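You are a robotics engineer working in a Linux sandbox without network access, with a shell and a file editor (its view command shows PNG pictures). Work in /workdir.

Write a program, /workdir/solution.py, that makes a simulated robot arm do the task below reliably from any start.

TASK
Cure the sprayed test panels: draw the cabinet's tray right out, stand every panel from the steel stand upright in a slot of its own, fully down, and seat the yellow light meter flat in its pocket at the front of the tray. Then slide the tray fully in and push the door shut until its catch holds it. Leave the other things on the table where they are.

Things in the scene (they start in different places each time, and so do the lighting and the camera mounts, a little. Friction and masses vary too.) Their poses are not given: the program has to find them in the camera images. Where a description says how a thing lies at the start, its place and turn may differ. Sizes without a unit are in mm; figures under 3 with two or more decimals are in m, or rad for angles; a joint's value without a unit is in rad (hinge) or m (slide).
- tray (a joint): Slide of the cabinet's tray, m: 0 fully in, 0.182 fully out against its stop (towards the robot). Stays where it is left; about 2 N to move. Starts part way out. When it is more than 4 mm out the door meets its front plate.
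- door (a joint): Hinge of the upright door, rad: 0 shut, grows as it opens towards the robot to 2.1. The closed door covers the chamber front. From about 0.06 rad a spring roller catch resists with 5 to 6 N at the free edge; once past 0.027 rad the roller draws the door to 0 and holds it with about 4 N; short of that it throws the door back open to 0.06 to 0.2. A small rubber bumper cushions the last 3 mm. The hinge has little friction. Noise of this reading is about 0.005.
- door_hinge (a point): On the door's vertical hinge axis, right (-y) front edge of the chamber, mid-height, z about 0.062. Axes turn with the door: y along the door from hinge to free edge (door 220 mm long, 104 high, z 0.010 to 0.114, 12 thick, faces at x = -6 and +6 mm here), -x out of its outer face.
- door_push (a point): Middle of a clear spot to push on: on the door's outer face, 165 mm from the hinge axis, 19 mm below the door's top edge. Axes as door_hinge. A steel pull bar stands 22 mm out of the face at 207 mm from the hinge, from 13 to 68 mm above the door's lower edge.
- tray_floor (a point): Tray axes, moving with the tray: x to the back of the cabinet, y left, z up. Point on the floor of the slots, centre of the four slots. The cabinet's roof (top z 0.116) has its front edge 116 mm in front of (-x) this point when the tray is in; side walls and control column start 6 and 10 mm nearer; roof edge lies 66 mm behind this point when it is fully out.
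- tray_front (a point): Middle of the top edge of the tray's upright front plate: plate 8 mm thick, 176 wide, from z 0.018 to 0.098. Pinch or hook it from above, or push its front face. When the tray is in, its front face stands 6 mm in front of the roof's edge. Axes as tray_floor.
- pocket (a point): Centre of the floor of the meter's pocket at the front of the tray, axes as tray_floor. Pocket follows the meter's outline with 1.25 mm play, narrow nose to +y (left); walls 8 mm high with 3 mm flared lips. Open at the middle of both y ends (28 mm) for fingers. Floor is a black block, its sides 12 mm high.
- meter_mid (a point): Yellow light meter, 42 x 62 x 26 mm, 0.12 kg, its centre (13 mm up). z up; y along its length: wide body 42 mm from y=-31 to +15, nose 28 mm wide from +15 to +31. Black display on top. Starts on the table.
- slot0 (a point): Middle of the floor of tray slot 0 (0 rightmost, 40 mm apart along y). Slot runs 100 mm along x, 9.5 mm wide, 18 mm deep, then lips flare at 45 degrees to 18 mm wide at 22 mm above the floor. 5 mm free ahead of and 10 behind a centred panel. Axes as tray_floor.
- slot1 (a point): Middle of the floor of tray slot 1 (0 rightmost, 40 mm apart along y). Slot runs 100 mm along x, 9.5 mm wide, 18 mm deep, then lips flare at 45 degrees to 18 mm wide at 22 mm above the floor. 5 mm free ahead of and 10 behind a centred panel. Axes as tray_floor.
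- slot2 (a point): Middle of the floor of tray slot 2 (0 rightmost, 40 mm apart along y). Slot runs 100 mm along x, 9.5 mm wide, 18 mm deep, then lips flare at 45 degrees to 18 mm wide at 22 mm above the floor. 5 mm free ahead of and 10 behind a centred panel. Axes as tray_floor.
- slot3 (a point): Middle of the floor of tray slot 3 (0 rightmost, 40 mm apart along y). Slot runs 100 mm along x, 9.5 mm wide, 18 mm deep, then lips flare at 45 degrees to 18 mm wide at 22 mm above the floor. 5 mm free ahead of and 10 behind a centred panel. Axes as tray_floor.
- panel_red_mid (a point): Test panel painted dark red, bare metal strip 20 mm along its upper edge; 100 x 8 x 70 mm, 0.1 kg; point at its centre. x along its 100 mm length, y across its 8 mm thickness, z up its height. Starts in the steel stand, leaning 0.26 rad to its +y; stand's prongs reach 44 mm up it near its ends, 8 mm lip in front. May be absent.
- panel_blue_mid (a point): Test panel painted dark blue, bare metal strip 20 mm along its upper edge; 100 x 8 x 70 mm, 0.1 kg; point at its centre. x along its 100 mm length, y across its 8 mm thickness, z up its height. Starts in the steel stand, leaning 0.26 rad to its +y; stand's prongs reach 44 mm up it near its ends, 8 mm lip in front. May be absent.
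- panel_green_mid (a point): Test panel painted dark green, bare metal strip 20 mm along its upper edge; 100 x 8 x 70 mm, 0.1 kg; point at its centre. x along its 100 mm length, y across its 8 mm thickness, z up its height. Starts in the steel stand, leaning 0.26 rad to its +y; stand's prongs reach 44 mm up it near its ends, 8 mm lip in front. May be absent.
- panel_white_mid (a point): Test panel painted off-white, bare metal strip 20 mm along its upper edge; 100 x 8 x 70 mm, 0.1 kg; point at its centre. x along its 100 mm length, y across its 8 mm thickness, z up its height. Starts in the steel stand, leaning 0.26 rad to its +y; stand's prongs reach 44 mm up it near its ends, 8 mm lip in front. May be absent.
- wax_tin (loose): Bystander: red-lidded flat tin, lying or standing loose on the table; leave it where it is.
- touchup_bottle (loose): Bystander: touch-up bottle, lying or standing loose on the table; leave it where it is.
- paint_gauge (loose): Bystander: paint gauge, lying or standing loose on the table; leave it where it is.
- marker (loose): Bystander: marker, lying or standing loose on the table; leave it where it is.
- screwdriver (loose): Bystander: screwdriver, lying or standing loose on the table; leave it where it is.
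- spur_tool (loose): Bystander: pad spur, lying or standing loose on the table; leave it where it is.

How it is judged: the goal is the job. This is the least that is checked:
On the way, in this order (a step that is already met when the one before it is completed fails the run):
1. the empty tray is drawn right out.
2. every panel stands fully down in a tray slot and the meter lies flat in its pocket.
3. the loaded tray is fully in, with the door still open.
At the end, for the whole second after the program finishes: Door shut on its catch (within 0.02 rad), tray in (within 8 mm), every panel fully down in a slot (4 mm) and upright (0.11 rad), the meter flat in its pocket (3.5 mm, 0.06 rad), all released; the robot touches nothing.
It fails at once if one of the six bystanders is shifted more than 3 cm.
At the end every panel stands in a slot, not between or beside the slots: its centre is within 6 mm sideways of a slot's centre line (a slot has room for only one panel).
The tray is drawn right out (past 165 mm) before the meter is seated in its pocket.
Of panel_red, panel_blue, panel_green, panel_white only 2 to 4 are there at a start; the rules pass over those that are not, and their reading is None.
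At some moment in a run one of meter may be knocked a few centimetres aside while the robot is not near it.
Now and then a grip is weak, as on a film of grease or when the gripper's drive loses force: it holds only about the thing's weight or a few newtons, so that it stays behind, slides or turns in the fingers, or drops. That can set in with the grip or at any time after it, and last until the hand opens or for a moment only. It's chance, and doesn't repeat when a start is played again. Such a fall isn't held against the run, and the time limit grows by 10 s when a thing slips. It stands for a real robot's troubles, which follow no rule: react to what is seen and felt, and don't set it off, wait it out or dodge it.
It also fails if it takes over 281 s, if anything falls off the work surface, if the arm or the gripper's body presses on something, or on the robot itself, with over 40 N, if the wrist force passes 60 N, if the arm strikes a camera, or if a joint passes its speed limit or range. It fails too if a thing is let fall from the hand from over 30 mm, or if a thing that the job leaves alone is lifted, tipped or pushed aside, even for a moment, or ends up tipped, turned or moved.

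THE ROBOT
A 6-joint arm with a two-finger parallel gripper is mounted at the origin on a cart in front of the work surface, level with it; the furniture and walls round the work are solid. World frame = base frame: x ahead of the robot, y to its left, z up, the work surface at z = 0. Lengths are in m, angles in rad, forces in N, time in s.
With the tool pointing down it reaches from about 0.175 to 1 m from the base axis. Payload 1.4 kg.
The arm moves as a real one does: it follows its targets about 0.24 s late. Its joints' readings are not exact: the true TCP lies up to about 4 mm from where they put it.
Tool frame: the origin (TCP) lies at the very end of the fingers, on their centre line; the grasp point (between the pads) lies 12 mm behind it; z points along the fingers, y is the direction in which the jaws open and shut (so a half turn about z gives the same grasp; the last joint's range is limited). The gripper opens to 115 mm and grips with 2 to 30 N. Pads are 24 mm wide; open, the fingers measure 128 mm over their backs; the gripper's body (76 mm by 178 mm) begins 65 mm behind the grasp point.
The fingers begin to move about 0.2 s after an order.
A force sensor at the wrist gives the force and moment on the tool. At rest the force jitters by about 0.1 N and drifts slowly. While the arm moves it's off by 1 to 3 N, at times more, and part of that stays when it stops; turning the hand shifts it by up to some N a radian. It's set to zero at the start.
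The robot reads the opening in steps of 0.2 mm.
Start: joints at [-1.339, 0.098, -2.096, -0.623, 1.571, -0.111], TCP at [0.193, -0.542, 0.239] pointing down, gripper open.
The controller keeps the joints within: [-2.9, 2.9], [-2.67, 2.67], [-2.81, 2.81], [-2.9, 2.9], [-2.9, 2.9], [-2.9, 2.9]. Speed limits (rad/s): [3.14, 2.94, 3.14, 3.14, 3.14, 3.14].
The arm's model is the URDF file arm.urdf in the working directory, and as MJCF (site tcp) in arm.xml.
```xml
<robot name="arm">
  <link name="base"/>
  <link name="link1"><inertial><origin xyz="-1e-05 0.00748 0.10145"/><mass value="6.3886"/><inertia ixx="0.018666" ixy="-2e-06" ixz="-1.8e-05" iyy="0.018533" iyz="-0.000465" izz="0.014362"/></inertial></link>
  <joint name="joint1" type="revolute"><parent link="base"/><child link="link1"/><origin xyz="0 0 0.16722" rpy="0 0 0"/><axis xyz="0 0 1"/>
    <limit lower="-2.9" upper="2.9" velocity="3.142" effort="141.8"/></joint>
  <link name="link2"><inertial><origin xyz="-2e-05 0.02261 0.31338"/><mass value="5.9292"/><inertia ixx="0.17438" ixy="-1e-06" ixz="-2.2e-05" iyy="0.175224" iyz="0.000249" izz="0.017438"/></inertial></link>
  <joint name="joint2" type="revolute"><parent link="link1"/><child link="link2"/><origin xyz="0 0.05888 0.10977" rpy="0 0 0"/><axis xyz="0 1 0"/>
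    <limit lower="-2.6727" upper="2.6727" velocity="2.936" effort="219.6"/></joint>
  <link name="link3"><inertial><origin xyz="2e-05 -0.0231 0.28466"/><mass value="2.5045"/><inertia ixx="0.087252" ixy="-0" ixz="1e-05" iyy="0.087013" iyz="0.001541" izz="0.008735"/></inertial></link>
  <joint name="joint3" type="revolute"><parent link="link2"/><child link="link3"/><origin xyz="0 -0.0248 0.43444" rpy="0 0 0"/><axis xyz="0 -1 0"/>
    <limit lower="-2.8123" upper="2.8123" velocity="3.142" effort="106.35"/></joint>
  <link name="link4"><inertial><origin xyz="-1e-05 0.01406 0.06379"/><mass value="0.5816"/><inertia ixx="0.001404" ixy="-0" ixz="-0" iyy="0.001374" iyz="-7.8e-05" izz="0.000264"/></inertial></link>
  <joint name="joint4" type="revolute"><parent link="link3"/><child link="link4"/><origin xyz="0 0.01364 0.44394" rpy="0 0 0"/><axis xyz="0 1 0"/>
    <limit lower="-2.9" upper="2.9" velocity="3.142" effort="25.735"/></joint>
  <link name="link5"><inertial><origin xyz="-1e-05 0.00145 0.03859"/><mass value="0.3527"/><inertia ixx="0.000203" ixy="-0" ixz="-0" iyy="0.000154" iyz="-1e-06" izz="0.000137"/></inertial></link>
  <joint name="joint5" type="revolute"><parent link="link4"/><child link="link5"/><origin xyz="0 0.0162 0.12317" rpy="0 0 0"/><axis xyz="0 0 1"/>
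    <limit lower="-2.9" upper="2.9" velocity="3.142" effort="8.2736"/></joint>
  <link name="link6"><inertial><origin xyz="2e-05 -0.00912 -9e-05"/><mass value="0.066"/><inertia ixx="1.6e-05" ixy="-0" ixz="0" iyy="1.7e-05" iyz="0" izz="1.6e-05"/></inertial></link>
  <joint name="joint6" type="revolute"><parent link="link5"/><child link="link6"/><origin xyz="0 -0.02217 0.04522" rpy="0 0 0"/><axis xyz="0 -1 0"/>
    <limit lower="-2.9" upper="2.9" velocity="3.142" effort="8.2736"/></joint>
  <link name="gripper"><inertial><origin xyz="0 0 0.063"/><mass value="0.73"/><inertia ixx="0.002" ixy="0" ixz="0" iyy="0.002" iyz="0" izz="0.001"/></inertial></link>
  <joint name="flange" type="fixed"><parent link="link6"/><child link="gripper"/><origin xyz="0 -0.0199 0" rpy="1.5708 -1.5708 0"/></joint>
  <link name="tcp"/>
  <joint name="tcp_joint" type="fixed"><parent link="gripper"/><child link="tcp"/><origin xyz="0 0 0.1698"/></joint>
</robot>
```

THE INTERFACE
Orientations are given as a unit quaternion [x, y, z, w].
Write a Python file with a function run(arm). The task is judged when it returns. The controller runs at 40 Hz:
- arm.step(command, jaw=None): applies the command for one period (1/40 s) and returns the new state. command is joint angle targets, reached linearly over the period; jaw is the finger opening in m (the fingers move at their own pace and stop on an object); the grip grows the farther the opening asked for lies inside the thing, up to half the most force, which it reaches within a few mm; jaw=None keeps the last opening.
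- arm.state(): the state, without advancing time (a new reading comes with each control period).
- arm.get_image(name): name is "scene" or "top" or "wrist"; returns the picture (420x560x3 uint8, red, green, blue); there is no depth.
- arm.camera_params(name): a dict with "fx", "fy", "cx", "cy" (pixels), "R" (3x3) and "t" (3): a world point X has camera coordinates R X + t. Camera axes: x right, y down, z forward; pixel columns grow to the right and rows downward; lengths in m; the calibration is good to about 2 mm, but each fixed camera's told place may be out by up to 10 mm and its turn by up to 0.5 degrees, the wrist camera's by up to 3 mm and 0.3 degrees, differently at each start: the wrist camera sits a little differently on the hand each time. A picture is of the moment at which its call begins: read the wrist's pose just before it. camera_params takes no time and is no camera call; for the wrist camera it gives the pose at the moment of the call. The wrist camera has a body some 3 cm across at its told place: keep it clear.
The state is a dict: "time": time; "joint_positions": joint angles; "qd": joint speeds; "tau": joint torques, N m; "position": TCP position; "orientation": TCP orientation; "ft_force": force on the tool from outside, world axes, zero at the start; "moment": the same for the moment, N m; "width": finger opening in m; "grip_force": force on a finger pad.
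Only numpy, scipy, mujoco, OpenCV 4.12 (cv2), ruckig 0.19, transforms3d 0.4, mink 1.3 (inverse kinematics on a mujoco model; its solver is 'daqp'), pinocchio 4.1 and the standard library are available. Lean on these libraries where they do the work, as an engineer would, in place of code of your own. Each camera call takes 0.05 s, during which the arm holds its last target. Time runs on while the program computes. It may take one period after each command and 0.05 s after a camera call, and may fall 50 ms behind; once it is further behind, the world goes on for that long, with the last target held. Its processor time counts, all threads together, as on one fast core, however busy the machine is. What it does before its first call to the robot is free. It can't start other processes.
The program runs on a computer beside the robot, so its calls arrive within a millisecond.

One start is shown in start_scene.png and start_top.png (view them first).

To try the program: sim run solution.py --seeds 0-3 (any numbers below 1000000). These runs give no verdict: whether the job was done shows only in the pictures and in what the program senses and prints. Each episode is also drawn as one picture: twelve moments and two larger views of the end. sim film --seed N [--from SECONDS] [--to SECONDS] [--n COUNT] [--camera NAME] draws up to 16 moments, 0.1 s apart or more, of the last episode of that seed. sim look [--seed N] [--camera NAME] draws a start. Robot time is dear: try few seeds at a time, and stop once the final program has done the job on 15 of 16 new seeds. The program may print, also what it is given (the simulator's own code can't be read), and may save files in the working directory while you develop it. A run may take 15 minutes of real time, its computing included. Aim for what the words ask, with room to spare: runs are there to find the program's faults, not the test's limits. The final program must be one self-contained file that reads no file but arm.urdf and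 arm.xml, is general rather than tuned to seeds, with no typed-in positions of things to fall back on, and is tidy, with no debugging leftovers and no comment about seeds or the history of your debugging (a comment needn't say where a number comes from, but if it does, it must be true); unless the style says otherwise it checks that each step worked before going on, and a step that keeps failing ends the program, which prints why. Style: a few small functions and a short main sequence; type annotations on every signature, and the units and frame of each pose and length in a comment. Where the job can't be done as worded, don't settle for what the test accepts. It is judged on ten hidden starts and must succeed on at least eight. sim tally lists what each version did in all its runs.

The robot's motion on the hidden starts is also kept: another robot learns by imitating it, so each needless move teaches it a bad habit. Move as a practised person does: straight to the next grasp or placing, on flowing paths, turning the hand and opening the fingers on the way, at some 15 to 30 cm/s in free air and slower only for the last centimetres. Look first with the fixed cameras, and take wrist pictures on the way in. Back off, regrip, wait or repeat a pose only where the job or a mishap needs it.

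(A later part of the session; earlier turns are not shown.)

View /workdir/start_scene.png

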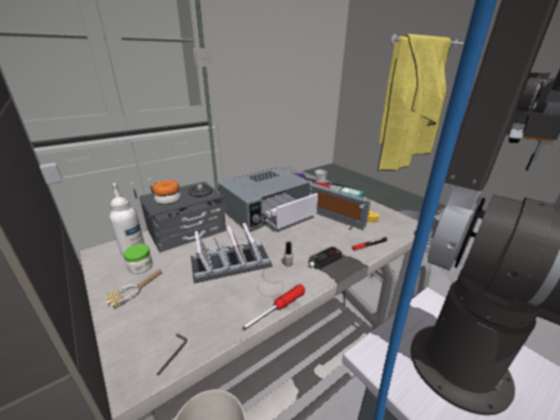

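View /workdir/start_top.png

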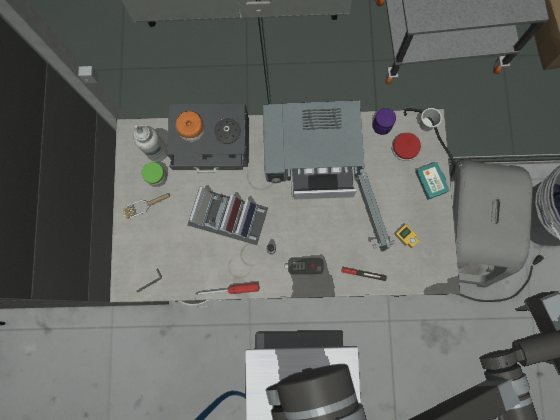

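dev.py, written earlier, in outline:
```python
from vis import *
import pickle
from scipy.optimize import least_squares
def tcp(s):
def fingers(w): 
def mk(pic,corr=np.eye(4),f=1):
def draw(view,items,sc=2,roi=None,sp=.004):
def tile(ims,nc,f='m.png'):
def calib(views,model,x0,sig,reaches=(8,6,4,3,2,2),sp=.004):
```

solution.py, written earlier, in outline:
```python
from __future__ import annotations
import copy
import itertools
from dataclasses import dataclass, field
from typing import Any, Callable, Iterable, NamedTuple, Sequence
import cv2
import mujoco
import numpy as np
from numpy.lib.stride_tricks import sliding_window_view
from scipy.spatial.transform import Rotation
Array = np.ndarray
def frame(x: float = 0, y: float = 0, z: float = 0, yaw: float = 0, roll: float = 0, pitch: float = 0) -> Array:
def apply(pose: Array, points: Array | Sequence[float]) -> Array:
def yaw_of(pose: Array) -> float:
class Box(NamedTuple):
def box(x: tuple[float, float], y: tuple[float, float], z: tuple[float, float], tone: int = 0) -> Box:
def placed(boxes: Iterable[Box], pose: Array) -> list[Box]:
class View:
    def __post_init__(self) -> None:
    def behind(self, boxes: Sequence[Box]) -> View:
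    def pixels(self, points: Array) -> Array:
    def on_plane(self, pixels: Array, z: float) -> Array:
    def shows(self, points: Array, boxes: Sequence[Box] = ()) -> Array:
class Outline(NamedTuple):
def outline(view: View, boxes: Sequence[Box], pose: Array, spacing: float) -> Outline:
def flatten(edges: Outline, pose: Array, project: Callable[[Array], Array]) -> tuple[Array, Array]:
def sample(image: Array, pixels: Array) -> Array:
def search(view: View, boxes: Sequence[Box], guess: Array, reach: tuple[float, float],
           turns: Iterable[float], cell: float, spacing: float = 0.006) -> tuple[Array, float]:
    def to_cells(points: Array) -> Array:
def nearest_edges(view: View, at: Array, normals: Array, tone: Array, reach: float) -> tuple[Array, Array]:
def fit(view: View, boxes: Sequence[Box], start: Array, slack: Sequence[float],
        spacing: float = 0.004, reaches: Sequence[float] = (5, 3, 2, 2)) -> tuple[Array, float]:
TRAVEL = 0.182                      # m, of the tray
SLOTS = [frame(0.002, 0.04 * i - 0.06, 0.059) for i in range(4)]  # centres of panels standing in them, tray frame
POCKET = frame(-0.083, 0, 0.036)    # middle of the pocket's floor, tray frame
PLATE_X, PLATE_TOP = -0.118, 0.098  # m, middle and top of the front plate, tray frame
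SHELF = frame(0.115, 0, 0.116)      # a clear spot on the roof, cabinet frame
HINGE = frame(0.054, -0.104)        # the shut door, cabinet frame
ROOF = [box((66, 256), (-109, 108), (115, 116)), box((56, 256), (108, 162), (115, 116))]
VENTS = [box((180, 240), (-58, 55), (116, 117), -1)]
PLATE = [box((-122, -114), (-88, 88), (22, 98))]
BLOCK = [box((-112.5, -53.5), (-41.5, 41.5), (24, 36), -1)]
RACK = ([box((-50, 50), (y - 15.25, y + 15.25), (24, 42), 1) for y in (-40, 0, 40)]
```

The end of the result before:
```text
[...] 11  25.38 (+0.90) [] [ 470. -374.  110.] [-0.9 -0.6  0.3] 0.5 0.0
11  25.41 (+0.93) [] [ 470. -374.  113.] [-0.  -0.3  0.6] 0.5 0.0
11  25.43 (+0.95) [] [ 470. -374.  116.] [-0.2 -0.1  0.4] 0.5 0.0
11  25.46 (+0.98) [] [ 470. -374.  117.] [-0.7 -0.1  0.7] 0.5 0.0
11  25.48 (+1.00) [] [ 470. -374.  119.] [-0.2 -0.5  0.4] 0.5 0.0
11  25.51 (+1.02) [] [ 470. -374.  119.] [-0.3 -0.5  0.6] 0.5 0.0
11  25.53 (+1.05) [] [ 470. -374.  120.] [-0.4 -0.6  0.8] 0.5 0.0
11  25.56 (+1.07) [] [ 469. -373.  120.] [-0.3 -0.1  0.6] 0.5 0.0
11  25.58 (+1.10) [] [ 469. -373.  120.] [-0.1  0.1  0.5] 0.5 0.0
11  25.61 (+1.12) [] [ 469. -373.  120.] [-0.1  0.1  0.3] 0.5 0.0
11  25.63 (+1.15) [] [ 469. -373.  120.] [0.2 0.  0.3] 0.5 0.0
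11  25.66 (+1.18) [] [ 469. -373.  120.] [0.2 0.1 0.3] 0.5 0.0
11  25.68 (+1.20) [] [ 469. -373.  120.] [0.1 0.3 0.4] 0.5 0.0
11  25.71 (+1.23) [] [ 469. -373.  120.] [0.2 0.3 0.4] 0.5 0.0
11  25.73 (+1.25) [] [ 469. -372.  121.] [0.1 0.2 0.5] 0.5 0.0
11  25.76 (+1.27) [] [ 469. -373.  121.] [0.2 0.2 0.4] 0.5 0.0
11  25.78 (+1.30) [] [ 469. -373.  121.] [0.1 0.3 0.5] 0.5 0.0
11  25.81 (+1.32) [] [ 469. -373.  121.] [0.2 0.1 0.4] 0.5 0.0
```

```bash
cd /workdir; python - <<'E'
from dev import *
exec(open('mod.py').read())
I=[]
for sd in (5,8,10,12):
    pics,log,fits=pickle.load(open(f'd/r{sd}.pkl','rb'))
    f=[f for f in fits if f[2]=='see_door'][-1];cab=f[7]@frame(yaw=-.1)@np.linalg.inv(HINGE)
    L=[(apply(np.linalg.inv(cab),s['position']),s['ft_force']) for n,q,j,s in log if 'shut_door' in n and s['position'][2]<.1]
    print(sd,' '.join('%.1f:%.0f'%(p[0]*1e3,-F[0]) for p,F in L if p[0]>.018))
    v=View(pics[f[0]][2],f[3],f[4]);I.append(draw(v,[([box((-6,6),(6,220),(113,114))],cab@HINGE),(ROOF,cab)],1.7,(0,0,560,260)))
tile(I,2)
E
```

View /workdir/m.png

```text
5 47.5:-0 47.1:-0 46.3:-0 45.2:-0 43.7:-0 42.0:-0 40.1:-1 38.2:-0 36.2:0 34.4:0 32.9:1 31.7:1 30.7:0 29.8:0 29.1:0 28.6:1 28.3:1 28.2:-0 28.1:-0 18.7:0 19.5:1 20.2:0 20.9:1 21.5:4 21.8:11 22.1:16 22.4:21 22.6:23 23.0:18 23.4:16 23.9:15 24.4:13 24.9:12 25.5:10 26.1:9 26.8:8 27.4:6 28.0:5 28.6:4 29.1:3 29.7:3 30.2:2 30.7:1 31.3:1 31.8:5 32.0:15 32.0:21 32.1:23 32.1:24 32.1:24 32.1:24 32.1:25 32.1:25 32.1:25 32.1:26 32.1:26 32.1:26 32.1:26 32.1:27 32.1:26 32.1:26 32.1:26 32.1:26 32.1:25 32.0:22 31.9:14 31.7:3 31.6:1 31.4:0 30.8:-0 29.8:-1
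8 47.5:-1 47.1:-1 46.3:-1 45.2:-2 43.7:-1 42.0:-2 40.1:-2 38.2:-1 36.2:-1 34.4:-1 32.8:-1 31.6:-1 30.6:-0 29.8:-1 29.1:-0 28.6:-0 28.3:-0 28.2:-1 28.1:-0 18.7:0 19.5:-0 20.2:-0 20.9:-0 21.6:1 22.0:8 22.3:13 22.6:18 22.8:22 23.0:21 23.4:15 23.9:14 24.4:13 24.9:12 25.5:10 26.1:9 26.7:8 27.3:6 28.0:5 28.6:4 29.1:3 29.7:3 30.2:2 30.7:2 31.2:1 31.8:1 32.1:7 32.3:16 32.3:20 32.3:21 32.3:22 32.3:22 32.3:22 32.3:22 32.3:23 32.3:23 32.3:23 32.3:23 32.3:24 32.3:24 32.3:24 32.3:24 32.3:24 32.3:23 32.3:23 32.3:19 32.1:11 31.9:1 31.9:-1 31.6:-1 31.0:-1 29.9:-1
10 47.0:-0 46.6:-0 45.9:-0 44.8:-1 43.4:-0 41.7:0 39.9:0 38.0:1 36.1:0 34.3:0 32.8:1 31.6:1 30.6:0 29.7:1 29.1:0 28.6:-0 28.3:-0 28.1:0 28.0:0 18.7:1 19.5:0 20.2:1 20.9:1 21.4:7 21.7:13 22.0:17 22.2:19 22.5:16 22.9:16 23.3:14 23.8:12 24.4:11 24.9:10 25.5:9 26.1:8 26.7:6 27.3:5 27.9:4 28.5:3 29.0:3 29.5:2 30.1:2 30.7:1 31.4:1 31.7:10 31.8:20 31.8:22 31.8:22 31.8:23 31.8:23 31.8:24 31.8:24 31.8:25 31.8:26 31.8:27 31.9:27 31.9:28 31.9:27 31.8:27 31.8:27 31.8:26 31.8:23 31.7:17 31.6:9 31.4:1 31.3:-0 30.9:-1 30.2:-0 29.2:-0 27.8:0
12 47.3:-0 46.9:-0 46.1:-0 45.0:-0 43.5:-0 41.8:0 40.0:-0 38.0:-0 36.1:0 34.4:1 32.8:1 31.6:1 30.6:1 29.8:0 29.1:0 28.6:-0 28.3:-0 28.2:0 28.0:1 18.8:1 19.5:1 20.2:1 20.9:1 21.4:7 21.7:13 22.0:18 22.2:23 22.4:27 22.7:22 23.1:17 23.6:16 24.1:14 24.7:13 25.3:11 26.0:10 26.6:8 27.3:7 27.9:6 28.5:4 29.1:4 29.6:3 30.2:3 30.7:2 31.3:2 31.7:8 31.8:18 31.9:23 31.9:25 31.9:25 31.9:25 31.9:26 31.9:26 31.9:26 31.9:27 31.9:27 31.9:27 31.9:28 31.9:28 31.9:28 31.9:28 31.9:28 31.9:28 31.9:28 31.9:27 31.9:23 31.7:15 31.5:4 31.4:1 31.3:-0 30.7:-0 29.8:-0
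```

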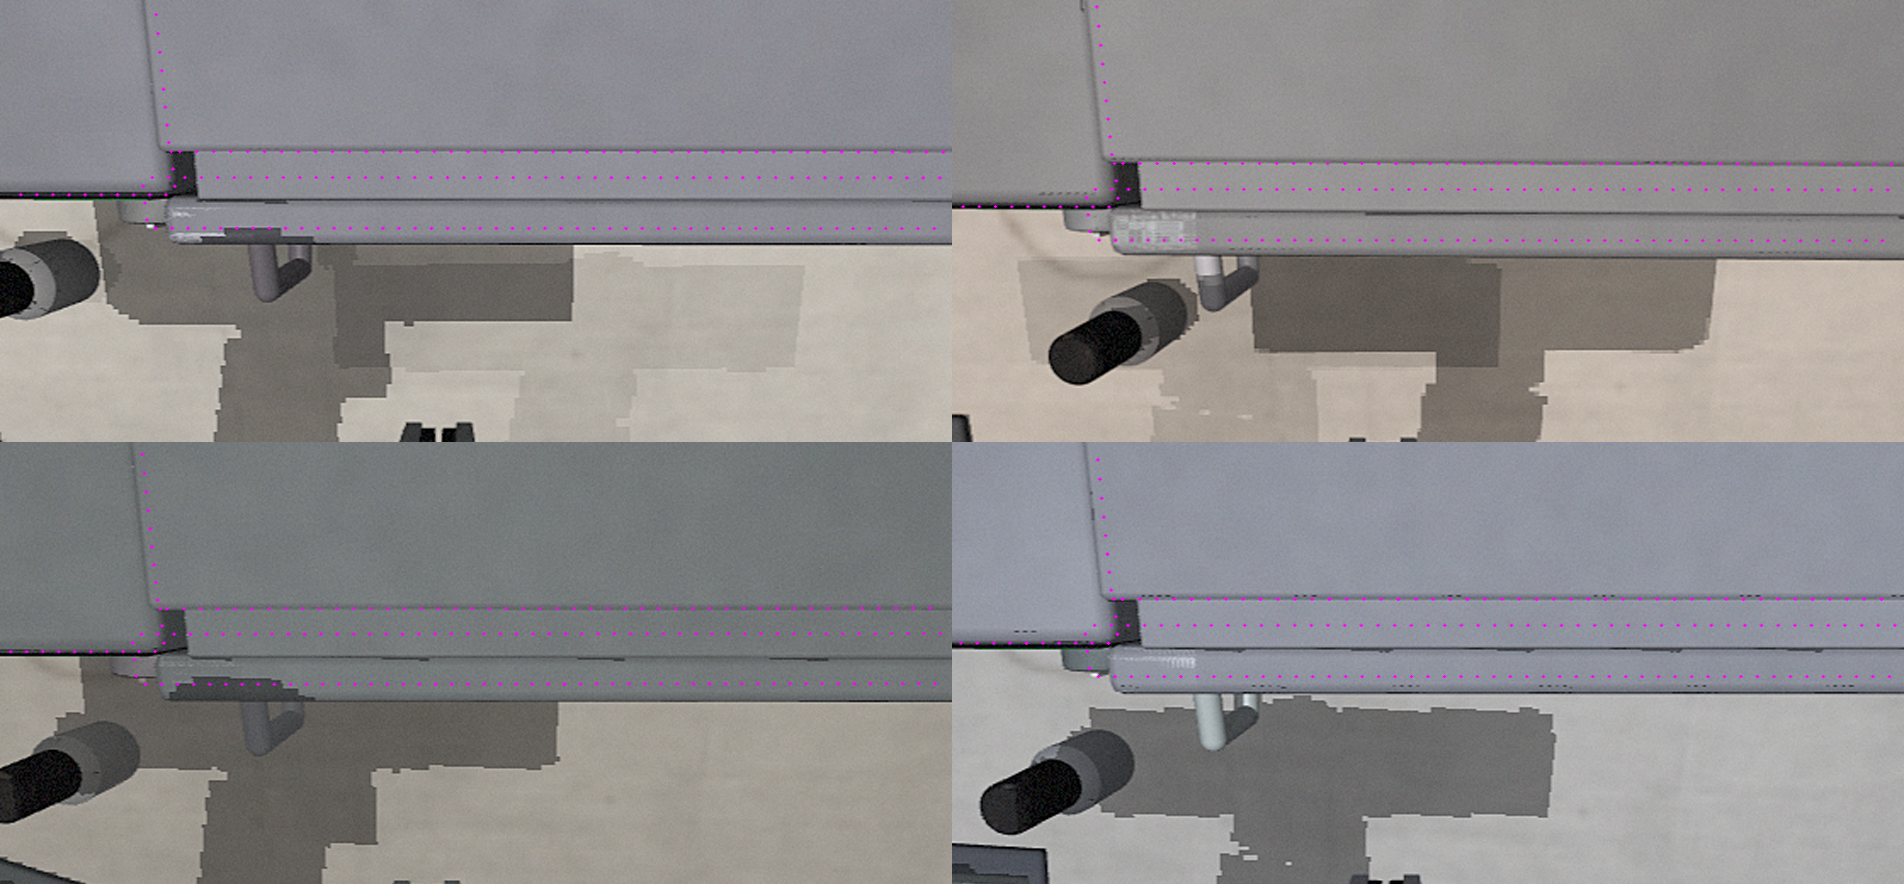

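```bash
cd /workdir; cat > t3.py <<'E'
import sys;sys.argv=['x']
from dev import *
from solution import *
import solution as S
I=[]
for sd in (1,3,4,5,6,8,9,10,12):
    pics,log,fits=pickle.load(open(f'd/r{sd}.pkl','rb'))
    f=[f for f in fits if f[2]=='see_tray' and f[1]=='fit'][-1];k=f[0];tray=f[8][0]
    v=View(pics[k][2],f[3],f[4]);H=tcp(pics[k][3])@TURN_OVER;cam=np.linalg.inv(H)@f[4]
    v=View(pics[k][2],f[3],cam,fingers(.062));m,sc=fit(tinted(v,yellowness),METER,np.linalg.inv(METER_GRIP),(.004,.001,.003,.0,.1,0),.002,(10,6,4,2,2))
    H2=tcp(pics[k+1][3])@TURN_OVER;v2=View(pics[k+1][2],f[3],H2@cam,placed(fingers(pics[k+1][3]['width']),H2))
    m2,sc2=fit(tinted(v2,yellowness),METER,tray@POCKET,(.004,.004,.004,.1,.1,.1),.002,(10,6,4,2,2));r=np.linalg.inv(tray)@m2
    F=[s['ft_force'] for n,q,j,s in log if 'seat_meter' in n and n[1]=='feel' and s['position'][2]<.08][-1]
    print(sd,'hand',(m[:3,3]*1e3).round(1),coordinates(frame(.5)@m)[3:].round(3),round(sc,2),'pocket',(r[:3,3]*1e3).round(1),coordinates(frame(.5)@r)[3:].round(3),round(sc2,2),F.round(1))
    if sd in(5,6,8):I+=[draw(v,[(METER,m)],2,(120,130,400,380)),draw(v2,[(METER,m2),(TRAY,tray)],2,(120,130,400,380))]
tile(I[::2]+I[1::2],3)
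E
python t3.py
```

View /workdir/m.png

```text
1 hand [ -0.5  -0.1 -15.2] [ 0.     0.    -0.059] 0.53 pocket [-84.1   0.1  32.1] [-0.     0.015  0.062] 0.54 [ 0.3  0.5 -0.6]
3 hand [ -1.3  -0.2 -14. ] [ 0.     0.    -0.052] 0.46 pocket [-84.5   0.1  32.1] [-0.01   0.018  0.041] 0.57 [-0.2 -0.1 -1.2]
4 hand [ -1.4  -0.1 -14.6] [0.    0.    0.016] 0.56 pocket [-82.6  -0.2  31.5] [-0.01   0.009  0.044] 0.57 [1.1 0.4 3.2]
5 hand [ -0.8  -0.3 -14.1] [ 0.     0.    -0.054] 0.48 pocket [-82.1  -0.3  31.3] [0.002 0.014 0.043] 0.59 [-0.2  0.2  4.7]
6 hand [ -1.3  -0.2 -14.4] [ 0.     0.    -0.056] 0.5 pocket [-82.4  -0.3  31.6] [0.004 0.024 0.057] 0.57 [0.1 0.4 4.6]
8 hand [  0.8  -0.3 -14.3] [ 0.     0.    -0.041] 0.52 pocket [-83.9   0.3  33. ] [-0.012  0.035  0.136] 0.63 [ 0.1  0.2 -0.5]
9 hand [ -1.1  -0.2 -14.4] [ 0.     0.    -0.045] 0.55 pocket [-85.    0.2  32.3] [-0.005  0.02   0.08 ] 0.52 [-0.2  0.2 -1.3]
10 hand [ -2.   -0.2 -14.2] [ 0.     0.    -0.056] 0.47 pocket [-85.2   0.4  31.9] [0.    0.024 0.047] 0.58 [ 0.8 -0.6 -0.8]
12 hand [ -0.7  -0.3 -14.6] [ 0.     0.    -0.057] 0.49 pocket [-83.1   0.4  31.5] [0.004 0.018 0.04 ] 0.62 [-0.5  1.4  6.4]
```

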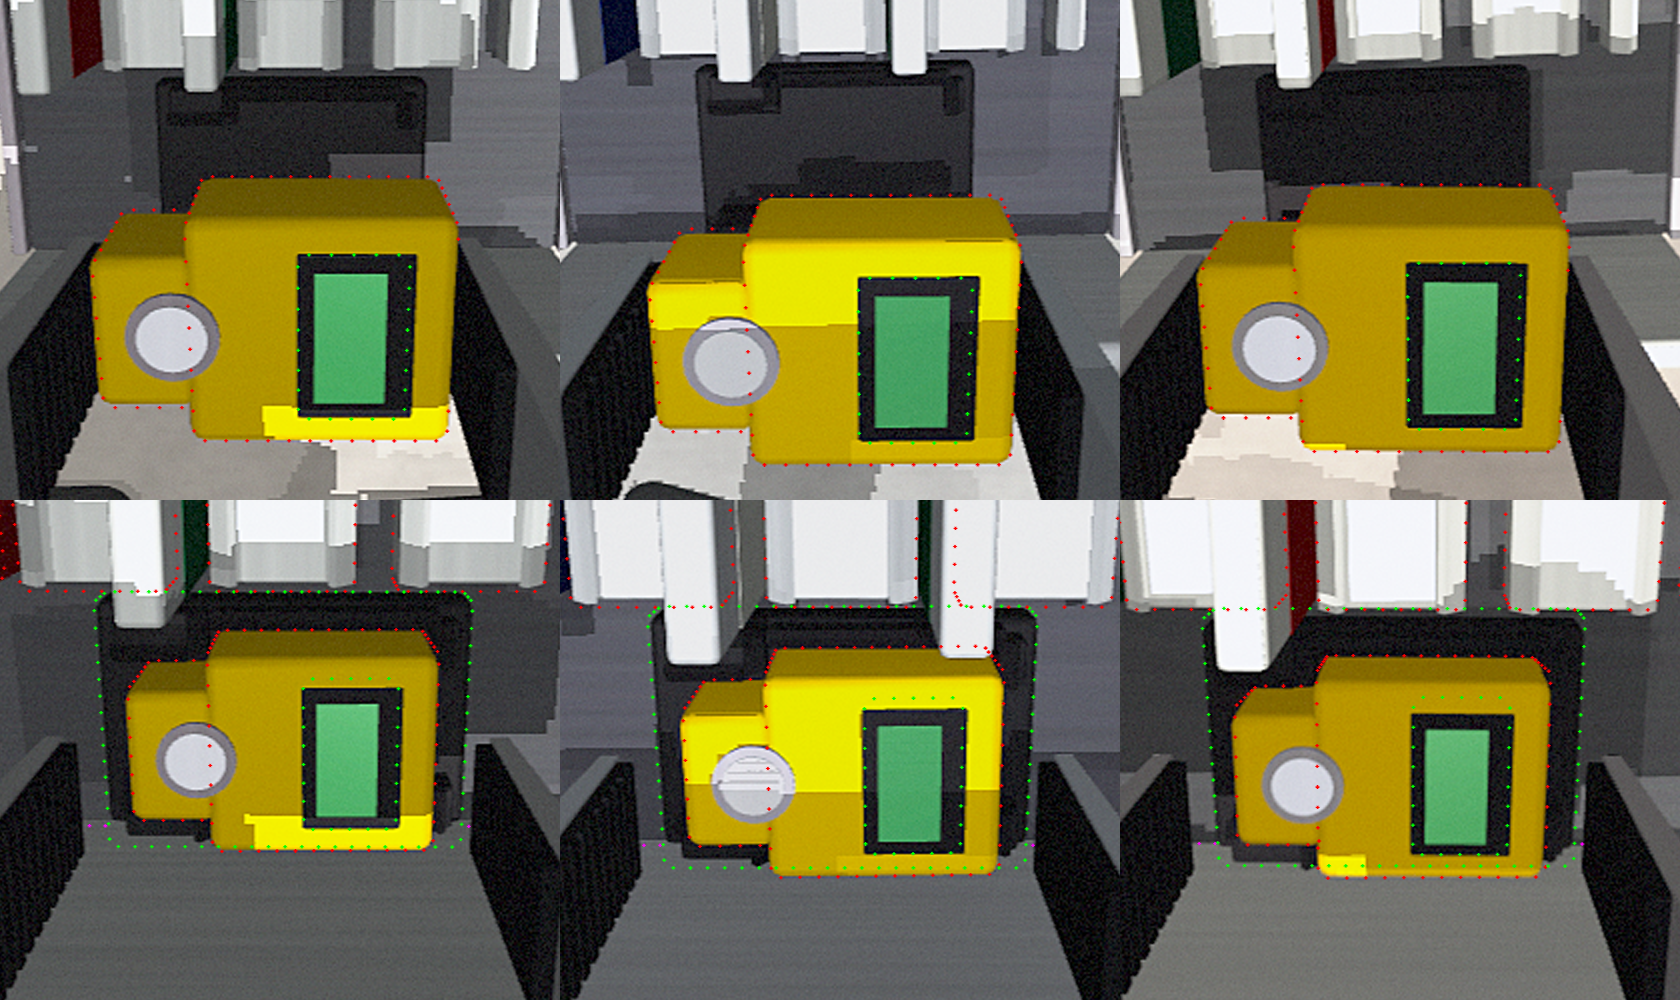

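```bash
cd /workdir; cat > t4.py <<'E'
from solution import *
from dev import calib,draw,tile,tcp,pickle
np.set_printoptions(precision=2,suppress=True,linewidth=200)
sds=(1,3,4,5,6,8,9,10,12);V=[];P=[]
for sd in sds:
    pics,log,fits=pickle.load(open(f'd/r{sd}.pkl','rb'))
    f=[f for f in fits if f[2]=='see_tray' and f[1]=='fit'][-1];k=f[0];tray=f[8][0]
    H=tcp(pics[k][3])@TURN_OVER;cam=np.linalg.inv(H)@f[4]
    V.append(tinted(View(pics[k][2],f[3],cam,fingers(.062)),yellowness));P.append(np.linalg.inv(METER_GRIP))
    H2=tcp(pics[k+1][3])@TURN_OVER;v2=View(pics[k+1][2],f[3],H2@cam,placed(fingers(pics[k+1][3]['width']),H2))
    n=len([1 for f in fits if f[2]=='see_stand' and f[1]=='fit'])-1
    v2=v2.behind(placed(panels(SLOTS[-n:]),tray));tray=fit(v2,TRAY,tray,CLOSE)[0]
    V.append(tinted(v2.behind(placed([box((-109,-57),(-36,36),(30,44))],tray)),yellowness));P.append(tray@POCKET)
names=dict(w=(20.5,1),y0=(-30.5,1),y1=(15,1),h=(25.5,1),z0=(.5,1),nw=(13.5,1),ny=(30.5,1),nh=(25,2),dw=(15.5,1),d0=(-23,1),d1=(-3,1))
def model(x,k):
    g=type('G',(),dict(zip(names,x)));d=x[len(names)+2*k:][:2]/1e3
    return [box((-g.w,g.w),(g.y0,g.y1),(g.z0,g.h),1),box((-g.nw,g.nw),(g.y1,g.ny),(g.z0,g.nh),1),box((-g.dw,g.dw),(g.d0,g.d1),(26,26.5),-1)],P[k]@frame(d[0],0,d[1])
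x=calib(V,model,[a for a,b in names.values()]+[0]*36,[b for a,b in names.values()]+[2,.3]*18,reaches=(8,5,3,2),sp=.003)
print({n:round(float(a),2) for n,a in zip(names,x)});print(np.c_[sds,x[len(names):].reshape(-1,4)])
tile([draw(V[k],[model(x,k)],2,(120,130,400,380),.002) for k in(6,8,10,7,9,11)],3)
E
python t4.py
```

View /workdir/m.png

```text
res 0.3664464077461319 139.32859472544925
{'w': 20.08, 'y0': -30.76, 'y1': 14.7, 'h': 25.55, 'z0': -1.73, 'nw': 13.05, 'ny': 30.83, 'nh': 25.64, 'dw': 14.75, 'd0': -23.73, 'd1': -4.32}
[[ 1.    0.09 -0.66  0.53  0.02]
 [ 3.   -0.59  0.28  0.25  0.02]
 [ 4.   -0.01 -0.07  1.98 -1.2 ]
 [ 5.   -0.17  0.04  2.56  0.02]
 [ 6.   -0.64 -0.07  2.63 -0.97]
 [ 8.    1.7   0.17  2.11 -0.94]
 [ 9.   -0.27  0.08  0.8  -0.81]
 [10.   -1.34 -0.02 -0.02  0.06]
 [12.    0.06 -0.04  1.67  0.01]]
```

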